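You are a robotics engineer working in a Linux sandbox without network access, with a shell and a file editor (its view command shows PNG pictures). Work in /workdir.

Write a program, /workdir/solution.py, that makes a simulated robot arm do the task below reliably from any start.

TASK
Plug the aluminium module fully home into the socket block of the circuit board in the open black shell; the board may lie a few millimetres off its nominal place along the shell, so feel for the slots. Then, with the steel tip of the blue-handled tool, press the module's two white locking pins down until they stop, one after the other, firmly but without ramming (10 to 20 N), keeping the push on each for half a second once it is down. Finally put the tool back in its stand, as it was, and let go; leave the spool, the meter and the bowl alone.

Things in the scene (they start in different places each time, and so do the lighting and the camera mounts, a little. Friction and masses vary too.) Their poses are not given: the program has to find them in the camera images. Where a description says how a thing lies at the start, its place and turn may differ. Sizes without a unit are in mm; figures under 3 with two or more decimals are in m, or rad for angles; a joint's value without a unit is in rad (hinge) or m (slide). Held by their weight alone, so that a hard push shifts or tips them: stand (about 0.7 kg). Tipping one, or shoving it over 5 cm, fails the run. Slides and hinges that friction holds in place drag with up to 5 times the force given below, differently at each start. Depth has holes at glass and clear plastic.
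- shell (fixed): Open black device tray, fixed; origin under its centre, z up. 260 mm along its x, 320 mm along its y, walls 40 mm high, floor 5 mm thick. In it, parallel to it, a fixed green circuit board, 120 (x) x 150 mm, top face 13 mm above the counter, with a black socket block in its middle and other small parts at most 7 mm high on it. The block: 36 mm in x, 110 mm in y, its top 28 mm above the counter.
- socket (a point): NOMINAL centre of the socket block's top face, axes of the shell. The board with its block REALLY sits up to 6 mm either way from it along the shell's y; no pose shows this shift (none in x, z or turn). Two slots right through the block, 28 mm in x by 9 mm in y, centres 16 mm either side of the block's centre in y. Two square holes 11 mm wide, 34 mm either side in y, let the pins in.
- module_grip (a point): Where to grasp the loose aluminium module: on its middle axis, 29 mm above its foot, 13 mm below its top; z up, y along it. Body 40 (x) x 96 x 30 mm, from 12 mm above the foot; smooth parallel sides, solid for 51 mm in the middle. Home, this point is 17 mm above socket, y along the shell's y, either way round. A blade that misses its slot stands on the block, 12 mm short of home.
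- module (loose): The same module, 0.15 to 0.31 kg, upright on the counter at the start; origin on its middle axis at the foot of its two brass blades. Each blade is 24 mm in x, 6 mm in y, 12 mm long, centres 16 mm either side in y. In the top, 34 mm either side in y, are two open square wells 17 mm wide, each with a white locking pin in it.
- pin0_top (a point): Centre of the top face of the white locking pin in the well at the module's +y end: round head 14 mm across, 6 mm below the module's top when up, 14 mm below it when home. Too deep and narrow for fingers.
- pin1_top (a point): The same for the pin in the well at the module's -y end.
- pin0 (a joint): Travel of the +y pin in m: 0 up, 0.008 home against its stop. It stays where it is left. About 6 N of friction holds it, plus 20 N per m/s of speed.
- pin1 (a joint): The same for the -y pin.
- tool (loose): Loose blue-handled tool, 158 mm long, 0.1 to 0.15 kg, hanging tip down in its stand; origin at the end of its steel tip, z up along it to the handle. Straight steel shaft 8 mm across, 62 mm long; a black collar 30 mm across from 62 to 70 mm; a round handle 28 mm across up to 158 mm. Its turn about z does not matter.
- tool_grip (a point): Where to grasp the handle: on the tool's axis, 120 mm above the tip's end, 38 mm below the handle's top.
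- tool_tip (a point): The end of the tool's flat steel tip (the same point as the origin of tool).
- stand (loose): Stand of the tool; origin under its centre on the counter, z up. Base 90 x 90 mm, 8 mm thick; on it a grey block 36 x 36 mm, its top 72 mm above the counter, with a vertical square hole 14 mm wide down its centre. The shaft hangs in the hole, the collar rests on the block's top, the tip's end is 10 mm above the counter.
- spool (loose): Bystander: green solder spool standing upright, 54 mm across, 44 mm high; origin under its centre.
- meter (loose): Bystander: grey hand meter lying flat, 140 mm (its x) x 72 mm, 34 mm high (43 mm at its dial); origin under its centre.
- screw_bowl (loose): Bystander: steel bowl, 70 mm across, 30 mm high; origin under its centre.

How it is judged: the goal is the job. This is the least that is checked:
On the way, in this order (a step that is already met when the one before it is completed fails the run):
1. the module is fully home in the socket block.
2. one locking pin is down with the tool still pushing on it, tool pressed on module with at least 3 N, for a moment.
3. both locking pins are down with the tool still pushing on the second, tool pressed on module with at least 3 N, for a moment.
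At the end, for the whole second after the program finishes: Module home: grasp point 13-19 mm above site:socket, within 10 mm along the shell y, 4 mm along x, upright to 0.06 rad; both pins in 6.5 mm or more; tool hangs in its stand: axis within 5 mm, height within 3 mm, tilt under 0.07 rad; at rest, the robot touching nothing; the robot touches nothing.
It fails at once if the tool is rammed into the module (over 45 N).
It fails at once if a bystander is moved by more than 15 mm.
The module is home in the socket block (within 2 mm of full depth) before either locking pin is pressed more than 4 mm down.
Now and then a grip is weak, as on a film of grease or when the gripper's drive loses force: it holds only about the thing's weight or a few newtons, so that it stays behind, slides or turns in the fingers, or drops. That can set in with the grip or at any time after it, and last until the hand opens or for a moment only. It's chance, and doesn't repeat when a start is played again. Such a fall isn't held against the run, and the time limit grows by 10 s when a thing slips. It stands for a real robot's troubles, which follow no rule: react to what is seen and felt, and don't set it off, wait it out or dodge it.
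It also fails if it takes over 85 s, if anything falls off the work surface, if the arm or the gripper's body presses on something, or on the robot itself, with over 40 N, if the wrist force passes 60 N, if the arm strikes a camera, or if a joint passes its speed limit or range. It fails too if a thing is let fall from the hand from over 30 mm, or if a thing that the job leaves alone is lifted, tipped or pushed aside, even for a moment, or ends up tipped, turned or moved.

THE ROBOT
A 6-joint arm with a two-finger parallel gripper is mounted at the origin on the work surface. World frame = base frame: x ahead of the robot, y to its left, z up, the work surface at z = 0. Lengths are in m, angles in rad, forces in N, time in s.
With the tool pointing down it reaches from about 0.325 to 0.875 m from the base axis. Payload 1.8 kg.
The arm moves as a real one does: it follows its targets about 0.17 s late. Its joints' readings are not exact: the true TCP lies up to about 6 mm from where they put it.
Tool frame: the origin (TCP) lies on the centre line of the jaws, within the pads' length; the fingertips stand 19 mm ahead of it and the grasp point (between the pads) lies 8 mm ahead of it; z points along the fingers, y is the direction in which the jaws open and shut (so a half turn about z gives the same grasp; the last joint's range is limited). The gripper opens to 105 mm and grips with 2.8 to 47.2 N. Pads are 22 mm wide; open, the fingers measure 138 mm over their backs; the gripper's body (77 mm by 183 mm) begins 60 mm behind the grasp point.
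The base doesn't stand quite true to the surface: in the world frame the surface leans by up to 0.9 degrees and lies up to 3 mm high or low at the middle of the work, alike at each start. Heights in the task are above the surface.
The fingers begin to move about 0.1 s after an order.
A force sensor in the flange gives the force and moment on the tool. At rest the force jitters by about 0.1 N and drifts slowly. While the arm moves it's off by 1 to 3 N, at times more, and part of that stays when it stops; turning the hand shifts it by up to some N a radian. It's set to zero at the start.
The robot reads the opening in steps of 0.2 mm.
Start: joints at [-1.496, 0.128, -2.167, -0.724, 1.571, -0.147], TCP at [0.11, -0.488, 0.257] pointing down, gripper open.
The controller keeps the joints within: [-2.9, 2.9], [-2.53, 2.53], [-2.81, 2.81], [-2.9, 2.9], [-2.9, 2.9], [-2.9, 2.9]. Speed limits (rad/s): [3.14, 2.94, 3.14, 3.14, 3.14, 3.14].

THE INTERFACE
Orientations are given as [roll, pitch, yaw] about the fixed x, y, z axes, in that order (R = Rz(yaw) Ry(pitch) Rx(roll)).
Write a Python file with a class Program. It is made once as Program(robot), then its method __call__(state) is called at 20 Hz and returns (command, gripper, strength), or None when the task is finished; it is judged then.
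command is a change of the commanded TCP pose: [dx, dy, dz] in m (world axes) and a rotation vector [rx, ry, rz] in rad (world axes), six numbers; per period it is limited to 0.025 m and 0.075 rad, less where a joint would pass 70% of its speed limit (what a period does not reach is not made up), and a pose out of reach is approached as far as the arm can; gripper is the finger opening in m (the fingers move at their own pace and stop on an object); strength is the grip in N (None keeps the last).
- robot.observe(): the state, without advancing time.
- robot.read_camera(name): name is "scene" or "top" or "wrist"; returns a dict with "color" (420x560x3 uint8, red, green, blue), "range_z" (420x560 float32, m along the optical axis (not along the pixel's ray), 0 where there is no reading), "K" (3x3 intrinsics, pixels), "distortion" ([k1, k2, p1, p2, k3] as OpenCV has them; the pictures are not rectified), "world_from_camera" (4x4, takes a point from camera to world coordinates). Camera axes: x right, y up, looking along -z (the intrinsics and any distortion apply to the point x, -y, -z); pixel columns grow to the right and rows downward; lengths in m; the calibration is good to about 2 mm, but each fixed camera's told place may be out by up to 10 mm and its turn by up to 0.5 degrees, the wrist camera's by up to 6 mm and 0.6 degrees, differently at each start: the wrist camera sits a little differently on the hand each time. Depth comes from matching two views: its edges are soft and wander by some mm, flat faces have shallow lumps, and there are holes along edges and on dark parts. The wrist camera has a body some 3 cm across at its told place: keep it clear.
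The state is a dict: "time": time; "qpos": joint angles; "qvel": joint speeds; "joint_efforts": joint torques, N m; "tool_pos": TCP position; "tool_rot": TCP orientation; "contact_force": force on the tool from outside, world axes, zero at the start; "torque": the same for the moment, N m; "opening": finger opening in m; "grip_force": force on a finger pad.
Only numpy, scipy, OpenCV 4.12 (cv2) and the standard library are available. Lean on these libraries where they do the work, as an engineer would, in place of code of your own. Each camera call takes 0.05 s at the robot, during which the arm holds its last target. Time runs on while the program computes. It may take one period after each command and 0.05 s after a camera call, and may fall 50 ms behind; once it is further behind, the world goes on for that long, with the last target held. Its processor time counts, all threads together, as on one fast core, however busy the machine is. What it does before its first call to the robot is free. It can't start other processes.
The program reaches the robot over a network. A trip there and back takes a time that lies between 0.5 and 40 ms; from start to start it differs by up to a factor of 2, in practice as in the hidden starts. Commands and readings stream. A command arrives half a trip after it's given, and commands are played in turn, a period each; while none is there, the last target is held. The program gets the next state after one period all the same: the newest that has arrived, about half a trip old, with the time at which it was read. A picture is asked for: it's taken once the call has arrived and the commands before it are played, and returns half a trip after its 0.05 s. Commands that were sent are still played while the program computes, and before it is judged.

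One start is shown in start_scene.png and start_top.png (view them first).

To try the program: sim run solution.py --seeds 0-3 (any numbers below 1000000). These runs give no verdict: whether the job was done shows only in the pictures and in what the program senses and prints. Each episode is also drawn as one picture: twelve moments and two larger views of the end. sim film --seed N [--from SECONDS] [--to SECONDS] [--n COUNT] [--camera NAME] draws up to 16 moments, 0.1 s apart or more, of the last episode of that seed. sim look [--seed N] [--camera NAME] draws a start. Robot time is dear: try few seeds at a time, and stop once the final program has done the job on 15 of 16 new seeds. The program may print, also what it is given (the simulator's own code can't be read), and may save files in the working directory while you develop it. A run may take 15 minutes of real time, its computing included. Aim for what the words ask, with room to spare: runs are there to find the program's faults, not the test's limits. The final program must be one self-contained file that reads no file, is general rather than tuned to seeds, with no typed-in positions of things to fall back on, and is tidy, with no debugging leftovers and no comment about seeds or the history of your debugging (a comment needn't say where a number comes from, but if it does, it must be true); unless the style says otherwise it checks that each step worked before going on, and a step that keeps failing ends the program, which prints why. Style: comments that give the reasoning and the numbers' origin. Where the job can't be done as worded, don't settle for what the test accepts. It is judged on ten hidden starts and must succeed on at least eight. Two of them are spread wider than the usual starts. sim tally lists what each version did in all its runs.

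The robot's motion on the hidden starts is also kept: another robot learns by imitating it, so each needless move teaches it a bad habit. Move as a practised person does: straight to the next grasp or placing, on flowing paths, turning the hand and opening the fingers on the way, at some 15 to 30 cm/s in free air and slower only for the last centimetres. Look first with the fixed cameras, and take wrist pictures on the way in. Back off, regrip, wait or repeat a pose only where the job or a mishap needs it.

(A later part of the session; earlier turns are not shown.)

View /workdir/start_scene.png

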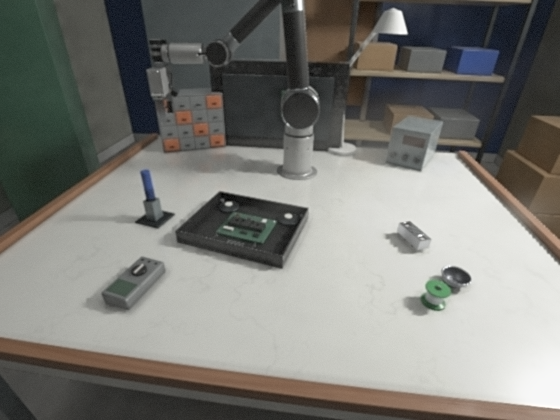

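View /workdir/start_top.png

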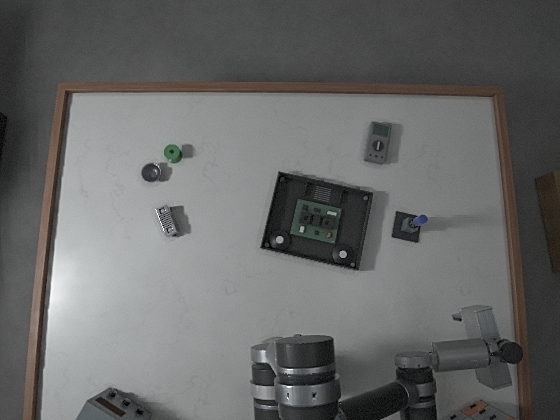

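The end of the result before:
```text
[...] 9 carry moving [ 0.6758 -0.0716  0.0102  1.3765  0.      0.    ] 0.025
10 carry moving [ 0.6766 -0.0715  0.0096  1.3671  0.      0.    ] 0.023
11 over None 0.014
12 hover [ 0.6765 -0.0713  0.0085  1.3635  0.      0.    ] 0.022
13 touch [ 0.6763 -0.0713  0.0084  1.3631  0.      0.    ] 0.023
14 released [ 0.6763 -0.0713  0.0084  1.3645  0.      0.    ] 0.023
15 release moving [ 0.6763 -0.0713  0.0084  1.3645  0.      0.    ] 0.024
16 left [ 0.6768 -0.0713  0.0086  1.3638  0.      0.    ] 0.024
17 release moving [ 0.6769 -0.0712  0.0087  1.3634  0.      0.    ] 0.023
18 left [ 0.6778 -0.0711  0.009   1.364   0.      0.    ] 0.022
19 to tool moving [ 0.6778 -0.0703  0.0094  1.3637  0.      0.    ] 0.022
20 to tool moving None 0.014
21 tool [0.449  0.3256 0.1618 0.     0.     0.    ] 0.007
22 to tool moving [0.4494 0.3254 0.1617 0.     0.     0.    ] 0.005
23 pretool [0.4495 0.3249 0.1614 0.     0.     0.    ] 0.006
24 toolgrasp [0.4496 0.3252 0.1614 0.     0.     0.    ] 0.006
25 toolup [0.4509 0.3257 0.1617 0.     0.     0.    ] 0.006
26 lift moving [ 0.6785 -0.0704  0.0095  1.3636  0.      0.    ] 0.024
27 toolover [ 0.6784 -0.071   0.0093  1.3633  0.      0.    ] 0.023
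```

```bash
cd /workdir; time sim run dev/log.py --seeds 0-2
```

```text
seed 0: ran (26.47 s, 0.16 s of it while the program computed)
  peaks (forces smoothed over 0.04 s; joint_speed as a share of its limit): {'wrist_N': 13.6, 'joint_speed': 0.32}
  printed:
      7.7 s  module down -0.3
      8.2 s  seated [-0.0002  0.0018  0.0448 -0.0007 -0.0016  0.01  ] [-0.0001  0.0003  0.      0.0002  0.0006  0.0091]
     14.4 s  again [-0.0006  0.0018  0.0003  0.0046 -0.0003  0.0002]
     17.9 s  pin 12.8 [-2.2429  0.929  11.2255]
     22.1 s  pin 12.6 [-1.6185  0.8817 12.2291]
    Stopped: the tip missed the stand's hole.
    /workdir/data/r001_5443.pkl cpu [0.23 0.06 0.05 0.05 0.02 0.02]
seed 1: ran (25.32 s, 0.15 s of it while the program computed)
  peaks (forces smoothed over 0.04 s; joint_speed as a share of its limit): {'wrist_N': 15.72, 'joint_speed': 0.27}
  printed:
      8.2 s  module down 0.8
      8.8 s  seated [ 0.0003 -0.0013  0.0455  0.0055  0.0062  0.0125] [-0.0001 -0.0014 -0.0002  0.0036  0.0082  0.0153]
     14.0 s  again [-0.      0.0006 -0.0001 -0.0001  0.0043  0.0158]
     17.4 s  pin 12.9 [-1.7453  0.1272 12.0568]
     21.6 s  pin 13.0 [-1.6118 -0.1668 11.9179]
    Stopped: the tip missed the stand's hole.
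    /workdir/data/r000_5445.pkl cpu [0.22 0.06 0.05 0.04 0.03 0.02]
seed 2: ran (26.5 s, 0.1 s of it while the program computed)
  peaks (forces smoothed over 0.04 s; joint_speed as a share of its limit): {'wrist_N': 17.01, 'joint_speed': 0.31}
  printed:
      9.4 s  module down 0.0
     10.0 s  seated [-0.0005 -0.0008  0.0451 -0.0079  0.0013 -0.0018] [-0.0003 -0.0005 -0.     -0.0078  0.0039 -0.0014]
     15.0 s  again [ 0.001  -0.0008  0.0007  0.0111  0.0009  0.0016]
     18.5 s  pin 13.5 [-2.2408  0.6227 12.0072]
     22.7 s  pin 14.6 [-1.9123  0.4526  9.5192]
    Stopped: the tip missed the stand's hole.
    /workdir/data/r002_5446.pkl cpu [0.27 0.06 0.04 0.04 0.03 0.03]
seed 0 drawn, picture: /workdir/pics/film_24_0.png
seed 1 drawn, picture: /workdir/pics/film_24_1.png
seed 2 drawn, picture: /workdir/pics/film_24_2.png
3 run

real	0m22.397s
user	0m0.038s
sys	0m0.004s
```

```bash
cd /workdir; cat > dev/m.py <<'E'
import pickle,sys,cv2,numpy as np,glob;sys.path.insert(0,'.')
def load(k):
    import solution as S
    log,views,rt=pickle.load(open(glob.glob(f'data/r{k}*')[0],'rb'));S.View.ray_tables.update(rt)
    for _,v,_ in views:v.rays=rt['wrist' if v.hand is not None else 'top']
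    return log,views
if __name__=='__main__':
  ims=[]
  for k in sys.argv[1:]:
    for i,(t,v,_) in enumerate(load(k)[1]):
        im=v.color[...,::-1].copy();cv2.putText(im,f'{k}:{i} {t}',(5,20),0,.7,(0,0,255),2);ims.append(im)
  while len(ims)%4:ims.append(ims[0]*0)
  cv2.imwrite('pics/m0.png',np.vstack([np.hstack(ims[i:i+4]) for i in range(0,len(ims),4)]))
E
cat > dev/p.py <<'E'
import sys;from m import *
np.set_printoptions(precision=1,suppress=True,linewidth=200)
log,_=load(sys.argv[1]);a,b=float(sys.argv[2]),float(sys.argv[3]);n=int(sys.argv[4]) if len(sys.argv)>4 else 1
for l in [l for l in log if a<=l['st']['time']<=b][::n]:
    print(f"{l['st']['time']:.2f}",'/'.join(l['names'][-3:-1]),l['sent'][:3]*1e3,l['hand'][:3,3]*1e3,l['force'],round(l['st']['opening']*1e3,1),round(l['st']['grip_force'],1))
E
python3 dev/m.py 001 002; python3 dev/p.py 001 14.4 18.2; python3 dev/p.py 001 24 27 2;python3 dev/p.py 002 19 23 2
```

View /workdir/pics/m0.png

```text
14.50 press_pins/run [685.  -38.1 191.3] [681.5 -34.3 199.8] [0.1 0.4 1.8] 26.7 45.0
14.55 press_pins/run [685.  -38.1 187.8] [681.6 -35.3 196.2] [-0.3 -0.2  0.8] 26.7 45.0
14.60 press_pins/run [685.  -38.1 185.5] [682.4 -36.  194.4] [-0.1  0.3  1.4] 26.7 45.0
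14.65 press_pins/run [685.  -38.1 185.1] [683.5 -36.6 193.5] [-0.3 -0.2  1.5] 26.7 45.0
14.70 feel_down/creep [685.  -38.1 184.3] [684.6 -37.  192.6] [-0.  -0.1  1.8] 26.7 45.0
14.75 feel_down/creep [685.  -38.1 183.6] [685.7 -37.4 191.4] [-0.3 -0.3  1.9] 26.7 45.0
14.80 feel_down/creep [685.  -38.1 182.8] [686.5 -37.7 189.9] [-0.2 -0.2  1.8] 26.7 45.0
14.85 feel_down/creep [685.  -38.1 182.1] [687.  -37.9 188.5] [-0.3 -0.3  1.5] 26.7 45.0
14.90 feel_down/creep [685.  -38.1 181.3] [687.4 -38.2 187.5] [ 0.1 -0.1  0.2] 26.7 45.0
14.95 feel_down/creep [685.  -38.1 180.6] [687.2 -38.3 186.1] [-0.1  0.1 -0.3] 26.7 45.0
15.00 feel_down/creep [685.  -38.1 179.8] [686.6 -38.2 184.7] [-0.2  0.1 -0.4] 26.7 45.0
15.05 feel_down/creep [685.  -38.1 179.1] [686.1 -38.2 183.5] [-0.  -0.1  0.4] 26.7 45.0
15.10 feel_down/creep [685.  -38.1 178.3] [685.9 -38.3 182.4] [0.2 0.7 0.3] 26.7 45.0
15.15 feel_down/creep [685.  -38.1 177.6] [685.6 -38.2 181.4] [-0.7  0.3 -0.1] 26.7 45.0
15.20 feel_down/creep [685.  -38.1 176.8] [685.5 -38.2 180.5] [-0.1 -0.2  0.1] 26.7 45.0
15.25 feel_down/creep [685.  -38.1 176.1] [685.3 -38.2 179.5] [0.2 0.4 0.2] 26.7 45.0
15.30 feel_down/creep [685.  -38.1 175.3] [685.2 -38.2 178.6] [ 0.2  0.  -0.2] 26.7 45.0
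15.35 feel_down/creep [685.  -38.1 174.6] [685.1 -38.2 177.7] [ 0.2 -0.2 -0.1] 26.7 45.0
15.40 feel_down/creep [685.  -38.1 173.8] [685.  -38.2 176.8] [ 0.   0.1 -0.1] 26.7 45.0
15.45 feel_down/creep [685.  -38.1 173.1] [685.  -38.2 176. ] [0.4 0.5 0. ] 26.7 45.0
15.50 feel_down/creep [685.  -38.1 172.3] [685.2 -38.3 175.6] [-0.6  0.   4.3] 26.7 45.0
15.55 feel_down/creep [685.  -38.1 171.6] [685.7 -38.4 175.5] [-1.2 -0.1  6.1] 26.7 45.0
15.60 feel_down/creep [685.  -38.1 170.8] [686.  -38.4 175.4] [-1.6 -0.1  9.4] 26.7 45.0
15.65 feel_down/creep [685.  -38.1 170.1] [686.4 -38.4 175.4] [-1.5  0.3 10.9] 26.7 45.1
15.70 feel_down/creep [685.  -38.1 169.3] [686.7 -38.5 175.3] [-2.1  0.9 12.2] 26.7 45.1
15.75 feel_down/creep [685.  -38.1 168.6] [686.9 -38.5 174.9] [-1.9  0.6 11.9] 26.7 45.1
15.80 feel_down/creep [685.  -38.1 168.1] [686.9 -38.5 174.2] [-2.3  1.1 11.9] 26.7 45.1
15.85 lean/creep [685.  -38.1 168. ] [686.9 -38.5 173.5] [-2.4  1.  12.3] 26.7 45.1
15.90 lean/creep [685.  -38.1 168. ] [686.9 -38.5 172.7] [-2.1  0.9 12. ] 26.7 45.1
15.95 lean/creep [685.  -38.1 167.9] [686.9 -38.5 171.9] [-2.   1.3 12.1] 26.7 45.1
16.00 lean/creep [685.  -38.1 167.9] [686.9 -38.5 171.3] [-1.7  0.9 12.2] 26.7 45.1
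16.05 lean/creep [685.  -38.1 167.9] [686.9 -38.5 170.9] [-2.   0.7 11.8] 26.7 45.1
16.10 lean/creep [685.  -38.1 167.8] [686.9 -38.5 170.7] [-1.3  1.  12.2] 26.7 45.1
16.15 lean/creep [685.  -38.1 167.8] [686.9 -38.5 170.6] [-1.9  0.8 11.8] 26.7 45.1
16.20 lean/creep [685.  -38.1 167.8] [686.9 -38.5 170.5] [-1.9  0.8 11.7] 26.7 45.1
16.25 lean/creep [685.  -38.1 167.7] [686.9 -38.5 170.5] [-1.9  0.9 11.7] 26.7 45.1
16.30 lean/creep [685.  -38.1 167.7] [686.9 -38.5 170.5] [-1.8  0.7 11.7] 26.7 45.1
16.35 lean/creep [685.  -38.1 167.6] [686.9 -38.5 170.4] [-2.  1. 12.] 26.7 45.1
16.40 lean/creep [685.  -38.1 167.6] [686.9 -38.5 170.4] [-2.3  0.7 11.8] 26.7 45.1
16.45 lean/creep [685.  -38.1 167.6] [686.9 -38.5 170.4] [-2.1  0.9 11.7] 26.7 45.1
16.50 lean/creep [685.  -38.1 167.5] [686.9 -38.5 170.3] [-2.   1.  11.7] 26.7 45.1
16.55 lean/creep [685.  -38.1 167.5] [686.9 -38.5 170.3] [-2.2  1.2 12. ] 26.7 45.1
16.60 lean/creep [685.  -38.1 167.4] [686.9 -38.5 170.2] [-2.   0.8 12.1] 26.7 45.1
16.65 lean/creep [685.  -38.1 167.4] [686.9 -38.5 170.2] [-2.1  0.9 12. ] 26.7 45.1
16.70 lean/creep [685.  -38.1 167.4] [686.9 -38.5 170.1] [-2.   0.9 11.8] 26.7 45.1
16.75 lean/creep [685.  -38.1 167.3] [686.9 -38.5 170.1] [-2.3  1.2 11.9] 26.7 45.1
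16.80 lean/creep [685.  -38.1 167.3] [686.9 -38.5 170. ] [-1.9  0.9 12.1] 26.7 45.1
16.85 lean/creep [685.  -38.1 167.2] [686.9 -38.5 170. ] [-2.1  1.2 12. ] 26.7 45.1
16.90 lean/creep [685.  -38.1 167.2] [686.9 -38.5 170. ] [-1.8  1.1 11.9] 26.7 45.1
16.95 lean/creep [685.  -38.1 167.2] [686.9 -38.5 169.9] [-1.9  0.8 11.9] 26.7 45.1
17.00 lean/creep [685.  -38.1 167.1] [686.9 -38.5 169.9] [-2.   0.8 12. ] 26.7 45.1
17.05 lean/creep [685.  -38.1 167.1] [686.9 -38.5 169.9] [-1.9  0.7 11.9] 26.7 45.1
17.10 lean/creep [685.  -38.1 167.1] [686.9 -38.5 169.8] [-1.8  1.1 12. ] 26.7 45.1
17.15 lean/creep [685.  -38.1 167. ] [686.9 -38.5 169.8] [-2.4  0.5 11.8] 26.7 45.1
17.20 lean/creep [685.  -38.1 167. ] [686.9 -38.5 169.8] [-1.9  0.6 12. ] 26.7 45.1
17.25 lean/creep [685.  -38.1 166.9] [686.8 -38.5 169.7] [-2.6  1.1 11.9] 26.7 45.1
17.30 lean/creep [685.  -38.1 166.9] [686.9 -38.5 169.7] [-2.2  0.6 11.8] 26.7 45.1
17.35 lean/creep [685.  -38.1 166.9] [686.9 -38.6 169.6] [-1.9  0.8 11.6] 26.7 45.1
17.40 lean/creep [685.  -38.1 166.8] [686.9 -38.5 169.6] [-2.4  0.7 12.1] 26.7 45.1
17.45 lean/creep [685.  -38.1 166.8] [686.9 -38.5 169.6] [-2.1  0.8 12.1] 26.7 45.1
17.50 lean/creep [685.  -38.1 166.7] [686.9 -38.5 169.5] [-2.3  0.6 11.9] 26.7 45.1
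17.55 lean/creep [685.  -38.1 166.7] [686.9 -38.5 169.5] [-1.8  0.8 11.6] 26.7 45.1
17.60 lean/creep [685.  -38.1 166.7] [686.8 -38.6 169.4] [-2.1  0.4 11.5] 26.7 45.1
17.65 lean/creep [685.  -38.1 166.6] [686.9 -38.5 169.4] [-2.1  0.5 11.5] 26.7 45.1
17.70 lean/creep [685.  -38.1 166.6] [686.9 -38.5 169.4] [-2.   0.7 11.7] 26.7 45.1
17.75 lean/creep [685.  -38.1 166.5] [686.9 -38.5 169.3] [-2.1  0.7 11.6] 26.7 45.1
17.80 lean/creep [685.  -38.1 166.5] [686.9 -38.5 169.3] [-2.1  1.2 11.8] 26.7 45.1
17.85 press_pins/run [685.  -38.1 166.8] [686.9 -38.5 169.3] [-2.2  0.9 11.2] 26.7 45.1
17.90 press_pins/run [685.  -38.1 168.7] [686.9 -38.5 169.2] [-2.2  0.9 11.9] 26.7 45.1
17.95 press_pins/run [685.  -38.1 173. ] [686.9 -38.5 169.2] [-2.1  0.9 11.7] 26.7 45.1
18.00 press_pins/run [685.  -38.1 178.9] [686.9 -38.5 169.2] [-1.8  1.  11.9] 26.7 45.1
18.05 press_pins/run [685.  -38.1 185. ] [686.9 -38.5 169.1] [-1.9  0.7 11.7] 26.7 45.1
18.10 press_pins/run [685.  -38.3 189.5] [686.9 -38.5 169.1] [-1.8  0.6 11.5] 26.7 45.1
18.15 press_pins/run [684.7 -39.5 191.6] [686.5 -38.5 169.1] [ 1.5 -0.1 10.5] 26.7 45.0
18.20 press_pins/run [684.1 -42.7 192.1] [684.8 -38.2 169.3] [ 1.1 -0.5  3.7] 26.7 45.0
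24.00 return_tool/run [476.4 275.3 209.6] [509.7 210.5 208.1] [-0.8 -0.3  0. ] 26.7 45.0
24.10 return_tool/run [464.6 298.4 209.6] [497.1 235.5 208.1] [-0.3  1.  -0. ] 26.7 45.0
24.20 return_tool/run [456.  315.1 209.6] [484.5 260.3 208.1] [-0.1  0.4 -0.1] 26.7 45.0
24.38 return_tool/run [451.7 323.5 209.1] [463.5 296.1 207.8] [-1.2  0.7 -0.4] 26.7 45.0
24.48 return_tool/run [450.7 325.4 202.6] [457.2 306.7 208.2] [-0.8 -0.  -0.8] 26.7 45.0
24.58 return_tool/run [450.7 325.4 197.6] [453.2 316.6 209.3] [-0.3  0.6  0.9] 26.7 45.0
24.68 feel_down/creep [450.7 325.4 196.8] [451.9 322.6 206.1] [-1.   1.1  0.6] 26.7 45.0
24.78 feel_down/creep [450.7 325.4 195.3] [452.4 325.  200.9] [-1.   0.6 -0.2] 26.7 45.0
24.88 feel_down/creep [450.7 325.4 193.8] [453.1 325.9 198.4] [0.9 0.  0. ] 26.7 45.0
24.98 feel_down/creep [450.7 325.4 192.3] [452.6 325.9 196.8] [ 0.6 -0.5  0. ] 26.7 45.0
25.08 feel_down/creep [450.7 325.4 190.8] [451.7 325.6 194.9] [ 0.6  0.1 -0.6] 26.7 45.0
19.02 press_pins/run [623.5  12.8 192.4] [614.9 -21.  184.7] [ 0.1 -0.6 -1. ] 26.7 45.0
19.12 press_pins/run [626.9  30.6 192.4] [618.1 -11.8 190.2] [ 0.5 -1.3 -0.1] 26.7 45.0
19.22 press_pins/run [628.8  40.3 192.2] [621.4   4.2 193.5] [-0.2 -1.1 -0.9] 26.7 45.0
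19.32 press_pins/run [629.1  42.3 188.1] [625.5  22.3 196. ] [ 0.5  0.3 -0.2] 26.7 45.0
19.42 press_pins/run [629.1  42.3 185.4] [627.6  35.6 194.1] [ 0.1  0.6 -1.3] 26.7 45.0
19.52 feel_down/creep [629.1  42.3 184.6] [627.6  41.4 189.4] [ 0.2  0.1 -0.6] 26.7 45.0
19.62 feel_down/creep [629.1  42.3 183.1] [627.1  42.6 184.5] [-0.7 -0.2 -1.4] 26.7 45.0
19.72 feel_down/creep [629.1  42.3 181.6] [628.4  42.5 183.8] [ 0.2 -0.3  0.2] 26.7 45.0
19.82 feel_down/creep [629.1  42.3 180.1] [629.5  42.4 183.9] [-0.   0.1  0.1] 26.7 45.0
19.92 feel_down/creep [629.1  42.3 178.6] [630.3  42.4 183.4] [-0.4  0.3 -0.1] 26.7 45.0
20.02 feel_down/creep [629.1  42.3 177.1] [631.   42.4 182.5] [-0.4  0.2 -0.1] 26.7 45.0
20.12 feel_down/creep [629.1  42.3 175.6] [630.9  42.3 180.8] [0.1 0.3 0.3] 26.7 45.0
20.22 feel_down/creep [629.1  42.3 174.1] [629.9  42.4 178.2] [-0.3  0.4 -0.1] 26.7 45.0
20.32 feel_down/creep [629.1  42.3 172.6] [629.4  42.4 176.2] [0.  0.3 0.4] 26.7 45.0
20.42 feel_down/creep [629.1  42.3 171.1] [630.1  42.6 175.7] [-2.1  0.3  8.4] 26.7 45.0
20.52 feel_down/creep [629.1  42.3 169.6] [630.5  42.5 175.2] [-2.3  0.2  9.6] 26.7 45.1
20.62 feel_down/creep [629.1  42.3 168.4] [630.6  42.5 173.9] [-2.   0.6  9.6] 26.7 45.1
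20.72 lean/creep [629.1  42.3 168.2] [630.6  42.5 172.3] [-1.8  0.7  9.7] 26.7 45.1
20.82 lean/creep [629.1  42.3 168.1] [630.6  42.5 170.9] [-2.   0.7  9.7] 26.7 45.1
20.92 lean/creep [629.1  42.3 168. ] [630.6  42.5 170.2] [-1.6  0.3  9.5] 26.7 45.1
21.02 lean/creep [629.1  42.3 167.8] [630.6  42.5 170. ] [-1.7  0.6  9.6] 26.7 45.1
21.12 lean/creep [629.1  42.3 167.7] [630.6  42.5 169.8] [-2.   0.5  9.7] 26.7 45.1
21.22 lean/creep [629.1  42.3 167.6] [630.6  42.5 169.7] [-1.9  1.1  9.6] 26.7 45.1
21.32 lean/creep [629.1  42.3 167.4] [630.6  42.5 169.6] [-1.9  0.4  9.7] 26.7 45.1
21.42 lean/creep [629.1  42.3 167.3] [630.6  42.5 169.5] [-1.5  0.8  9.5] 26.7 45.1
21.52 lean/creep [629.1  42.3 167.2] [630.6  42.5 169.3] [-2.   0.3  9.4] 26.7 45.1
21.62 lean/creep [629.1  42.3 167. ] [630.6  42.5 169.2] [-1.8  0.8  9.6] 26.7 45.1
21.72 lean/creep [629.1  42.3 166.9] [630.6  42.5 169. ] [-1.8  0.2 10. ] 26.7 45.1
21.82 lean/creep [629.1  42.3 166.8] [630.6  42.5 168.9] [-1.6  0.7  9.6] 26.7 45.1
21.92 lean/creep [629.1  42.3 166.6] [630.6  42.5 168.8] [-1.5  0.2  9.6] 26.7 45.1
22.02 lean/creep [629.1  42.3 166.5] [630.6  42.5 168.6] [-1.8 -0.1  9.4] 26.7 45.1
22.12 lean/creep [629.1  42.3 166.4] [630.6  42.5 168.5] [-1.6  0.3  9.6] 26.7 45.1
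22.22 lean/creep [629.1  42.3 166.2] [630.6  42.6 168.4] [-1.4  0.5  9.6] 26.7 45.1
22.32 lean/creep [629.1  42.3 166.1] [630.6  42.5 168.2] [-1.8  0.5  9.5] 26.7 45.1
22.42 lean/creep [629.1  42.3 165.9] [630.6  42.5 168.1] [-1.6  0.4  9.6] 26.7 45.1
22.52 lean/creep [629.1  42.3 165.8] [630.6  42.5 167.9] [-1.6  0.2  9.6] 26.7 45.1
22.62 lean/creep [629.1  42.3 165.7] [630.6  42.6 167.8] [-1.7  0.   9.6] 26.7 45.1
22.72 return_tool/run [629.1  42.3 170.3] [630.6  42.5 167.7] [-1.9  0.5  9.7] 26.7 45.1
22.82 return_tool/run [629.1  42.3 190.4] [630.6  42.5 167.7] [-2.2  0.2 10.8] 26.7 45.1
22.92 return_tool/run [629.   42.2 209.2] [630.4  42.5 167.7] [ 1.1 -0.1  8.7] 26.7 45.0
```

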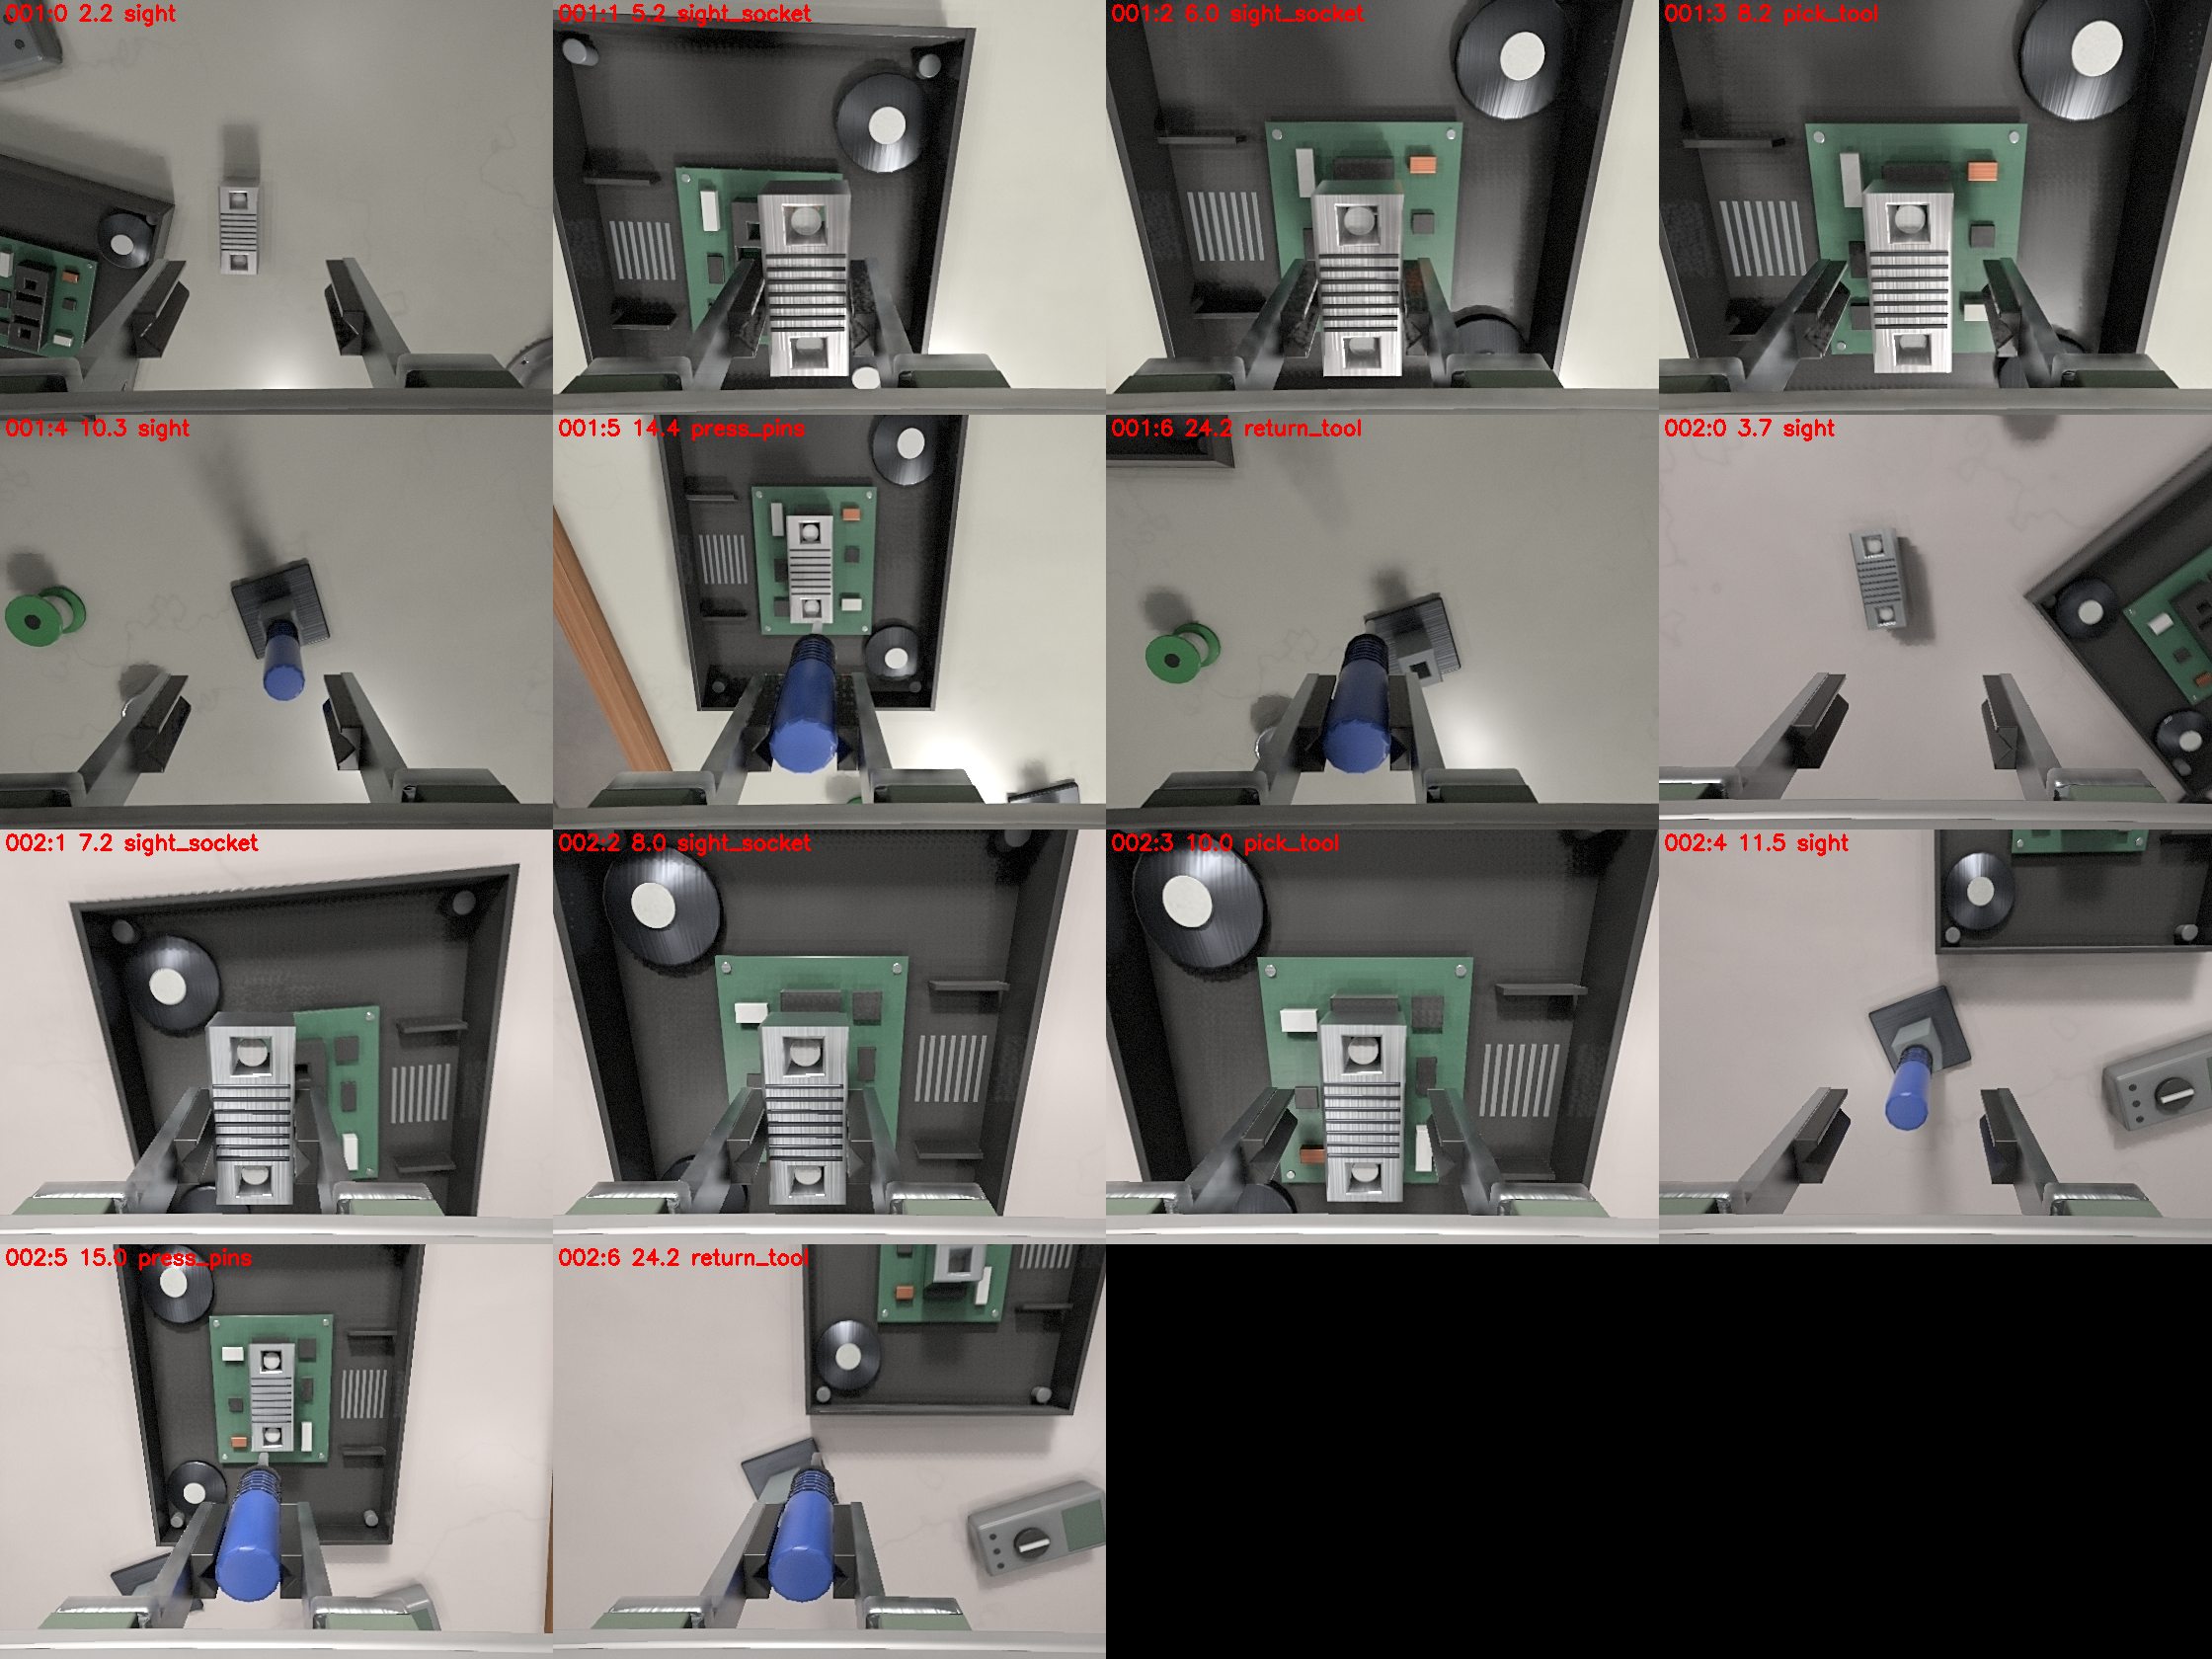

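```bash
cd /workdir; cat > dev/z.py <<'E'
from m import *
from solution import *
np.set_printoptions(precision=1,suppress=True,linewidth=200)
rows=[]
for k in sys.argv[1:]:
    log,views=load(k);r=[]
    for t,v,d in views:
        if 'tip' not in d:continue
        P=v.cloud(v.hand);im=cv2.resize(v.color[180:400,200:330,::-1],None,fx=3,fy=3,interpolation=cv2.INTER_CUBIC)
        for z in np.linspace(0,.158,12):
            p=(v.project(apply(v.hand,d['tip']+[0,0,z]))-[200,180])*3+1;cv2.circle(im,tuple(p.round().astype(int)),2,(0,0,255),-1)
        h=cv2.applyColorMap(np.clip((P[...,2]+.16)/.2*255,0,255).astype(np.uint8),cv2.COLORMAP_TURBO);h[~v.valid]=0
        r+=[im,cv2.resize(h[180:400,200:330],None,fx=3,fy=3,interpolation=cv2.INTER_NEAREST)]
        top=find_handle(v,v.hand@frame(z=d['tip'][2]+.158));print(k,t,d['tip']*1e3,None if top is None else (inv(v.hand)@top)[:3,3]*1e3)
    rows.append(np.hstack(r[:4]))
    print([ (l['hand'][:3,3]*1e3,l['force']) for l in log[-3:]],d['stand'][:3,3]*1e3,d['handle'][:3,3]*1e3)
cv2.imwrite('pics/z.png',np.vstack(rows))
E
python3 dev/z.py 000 001 002;python3 dev/p.py 001 10.3 12.6
```

View /workdir/pics/z.png

```text
000 14.0 press_pins [   0.     0.  -127.7] [ 0.8  0.2 30.1]
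000 23.0 return_tool [   0.     0.  -127.7] [ 0.9  0.4 30.1]
[(array([543.5, 310.6, 192.8]), array([ 0.5, -0.5,  0.1])), (array([543.6, 310.7, 192.2]), array([-0.3, -0. ,  2.4])), (array([544., 311., 192.]), array([-0.7, -0.4,  4.9]))] [543.8 311.1 130.7] [544.3 311.  161. ]
001 14.4 press_pins [   0.     0.  -128.8] [ 1.   0.1 29. ]
001 24.2 return_tool [   0.     0.  -128.8] [ 1.1  0.7 29. ]
[(array([452.6, 325.9, 196.8]), array([ 0.6, -0.5,  0. ])), (array([452.1, 325.7, 195.8]), array([ 0.9, -0.2, -0.4])), (array([451.7, 325.6, 194.9]), array([ 0.6,  0.1, -0.6]))] [450.7 325.4 132.6] [449.5 325.6 161.8]
002 15.0 press_pins [   0.     0.  -128.5] [ 0.7 -1.  29.7]
002 24.2 return_tool [   0.     0.  -128.5] [ 0.6 -0.8 29.7]
[(array([ 435. , -210.3,  199.4]), array([0.1, 0.3, 0.1])), (array([ 435. , -210.4,  198.5]), array([-0. , -0.1, -0.3])), (array([ 435. , -210.5,  197.8]), array([-0.2,  0.4,  1.3]))] [ 435.1 -210.9  136.1] [ 434.6 -210.7  165.6]
10.33 settle/run [449.7 322.8 207.4] [463.3 305.4 211.1] [0.2 0.2 2.2] 69.9 0.0
10.47 settle/run [449.7 323.1 206.7] [454.7 318.5 211.1] [0.2 0.8 2.6] 69.9 0.0
10.52 settle/run [449.6 323.7 205.1] [453.6 320.6 211.5] [-0.2  0.1  2.7] 69.9 0.0
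10.57 settle/run [449.6 324.5 202. ] [453.  321.7 211.7] [-0.3 -0.5  2.8] 69.9 0.0
10.62 settle/run [449.5 325.2 197.4] [452.9 322.4 211.9] [-0.  -0.4  3. ] 69.9 0.0
10.67 settle/run [449.5 325.5 191.3] [452.9 323.  211.9] [ 0.6 -0.4  3.9] 69.9 0.0
10.72 settle/run [449.5 325.6 183.9] [452.6 323.4 210.4] [ 0.  -0.5  4.2] 69.9 0.0
10.77 settle/run [449.5 325.6 175.7] [452.2 323.9 207.5] [-0.6 -0.3  3.9] 69.9 0.0
10.82 settle/run [449.5 325.6 167. ] [452.  324.5 203.3] [-0.3 -0.8  3.5] 69.9 0.0
10.87 settle/run [449.5 325.6 158.5] [451.8 324.9 197.6] [-0.6 -0.5  3.3] 69.9 0.0
10.92 settle/run [449.5 325.6 150.7] [451.6 325.2 190.9] [ 0.6 -0.4  3. ] 69.9 0.0
10.97 settle/run [449.5 325.6 144.1] [451.6 325.4 183.4] [0.2 0.2 3.1] 69.9 0.0
11.02 settle/run [449.5 325.6 138.9] [451.5 325.4 175.3] [ 0.3 -0.5  3.3] 69.9 0.0
11.07 settle/run [449.5 325.6 135.2] [451.4 325.4 166.9] [0.4 0.1 2.4] 69.9 0.0
11.12 settle/run [449.5 325.6 133. ] [451.2 325.3 158.6] [-0.8 -0.8  2.5] 69.9 0.0
11.17 settle/run [449.5 325.6 132. ] [451.  325.2 150.9] [-1.1  0.3  2.3] 69.9 0.0
11.22 settle/run [449.5 325.6 131.8] [450.7 325.  144.2] [-0.9  0.5  1.2] 69.9 0.0
11.27 settle/run [449.5 325.6 131.8] [450.5 324.9 138.9] [-0.4 -0.1  2.7] 69.9 0.0
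11.32 pick_tool/settle [449.5 325.6 131.8] [450.3 324.8 135.1] [-0.5 -0.6  2.2] 69.9 0.0
11.37 pick_tool/grasp [449.5 325.6 131.8] [450.3 324.8 133. ] [-0.5 -0.2  2.5] 69.9 0.0
11.42 pick_tool/grasp [449.5 325.6 131.8] [450.4 325.  132.1] [-0.2 -0.6  2.4] 69.9 0.0
11.47 pick_tool/grasp [449.5 325.6 131.8] [450.6 325.2 132.2] [-0.3 -0.1  2.4] 69.9 0.0
11.52 pick_tool/grasp [449.5 325.6 131.8] [450.7 325.3 132.5] [-0.1 -0.   2.9] 69.3 0.0
11.57 pick_tool/grasp [449.5 325.6 131.8] [450.8 325.4 132.6] [-0.   0.1  2.9] 63.5 0.0
11.62 pick_tool/grasp [449.5 325.6 131.8] [450.8 325.4 132.6] [-0.2  0.   2.7] 55.3 0.0
11.67 pick_tool/grasp [449.5 325.6 131.8] [450.8 325.5 132.6] [-0.3 -0.3  3. ] 46.2 0.0
11.72 pick_tool/grasp [449.5 325.6 131.8] [450.8 325.5 132.6] [-0.2  0.   2.8] 36.8 0.0
11.77 pick_tool/grasp [449.5 325.6 131.8] [450.7 325.4 132.6] [1.9 0.1 2.1] 27.5 19.3
11.82 pick_tool/grasp [449.5 325.6 131.8] [450.7 325.5 132.6] [ 0.4 -0.3  2.6] 26.9 45.0
11.87 press_pins/run [450.7 325.4 132.7] [450.7 325.4 132.6] [-0.1 -0.2  2.8] 26.7 45.0
11.92 press_pins/run [450.7 325.4 134. ] [450.7 325.5 132.6] [ 0.3 -0.2  2.6] 26.7 45.0
11.97 press_pins/run [450.7 325.4 137.1] [450.8 325.5 132.5] [-0.7 -0.2  6.5] 26.7 45.0
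12.02 press_pins/run [450.7 325.4 142.5] [450.9 325.6 132.5] [-0.5 -0.4  7.1] 26.7 45.0
12.07 press_pins/run [450.7 325.4 150.3] [450.9 325.6 132.5] [-0.2 -0.8  7.3] 26.7 45.0
12.12 press_pins/run [450.7 325.4 159.9] [450.9 325.6 132.5] [-0.3 -0.4  7. ] 26.7 45.0
12.17 press_pins/run [450.7 325.4 170.7] [450.4 325.3 132.5] [1.1 0.5 6.8] 26.7 45.0
12.22 press_pins/run [450.7 325.4 181.5] [448.2 324.1 132.8] [-0.3 -0.1  0.5] 26.7 45.0
12.27 press_pins/run [450.7 325.4 191.2] [446.  323.  135.8] [ 0.1 -0.1 -0.4] 26.7 45.0
12.32 press_pins/run [450.7 325.4 199.2] [445.1 322.5 142.3] [ 0.1  0.4 -0.4] 26.7 45.0
12.37 press_pins/run [450.8 325.3 204.8] [445.3 322.7 151.5] [-0.1  0.6 -0.1] 26.7 45.0
12.42 press_pins/run [451.2 324.6 208. ] [445.9 323.1 162.1] [-1.1  1.   1. ] 26.7 45.0
12.47 press_pins/run [452.5 322.6 209.3] [446.5 323.5 172.9] [-0.5  1.1  2.1] 26.7 45.0
12.52 press_pins/run [455.  318.8 209.6] [447.  323.8 182.6] [-0.1  0.8  1.5] 26.7 45.0
12.57 press_pins/run [458.7 313.1 209.6] [447.3 324.  190.6] [-0.   1.2  2.1] 26.7 45.0
```

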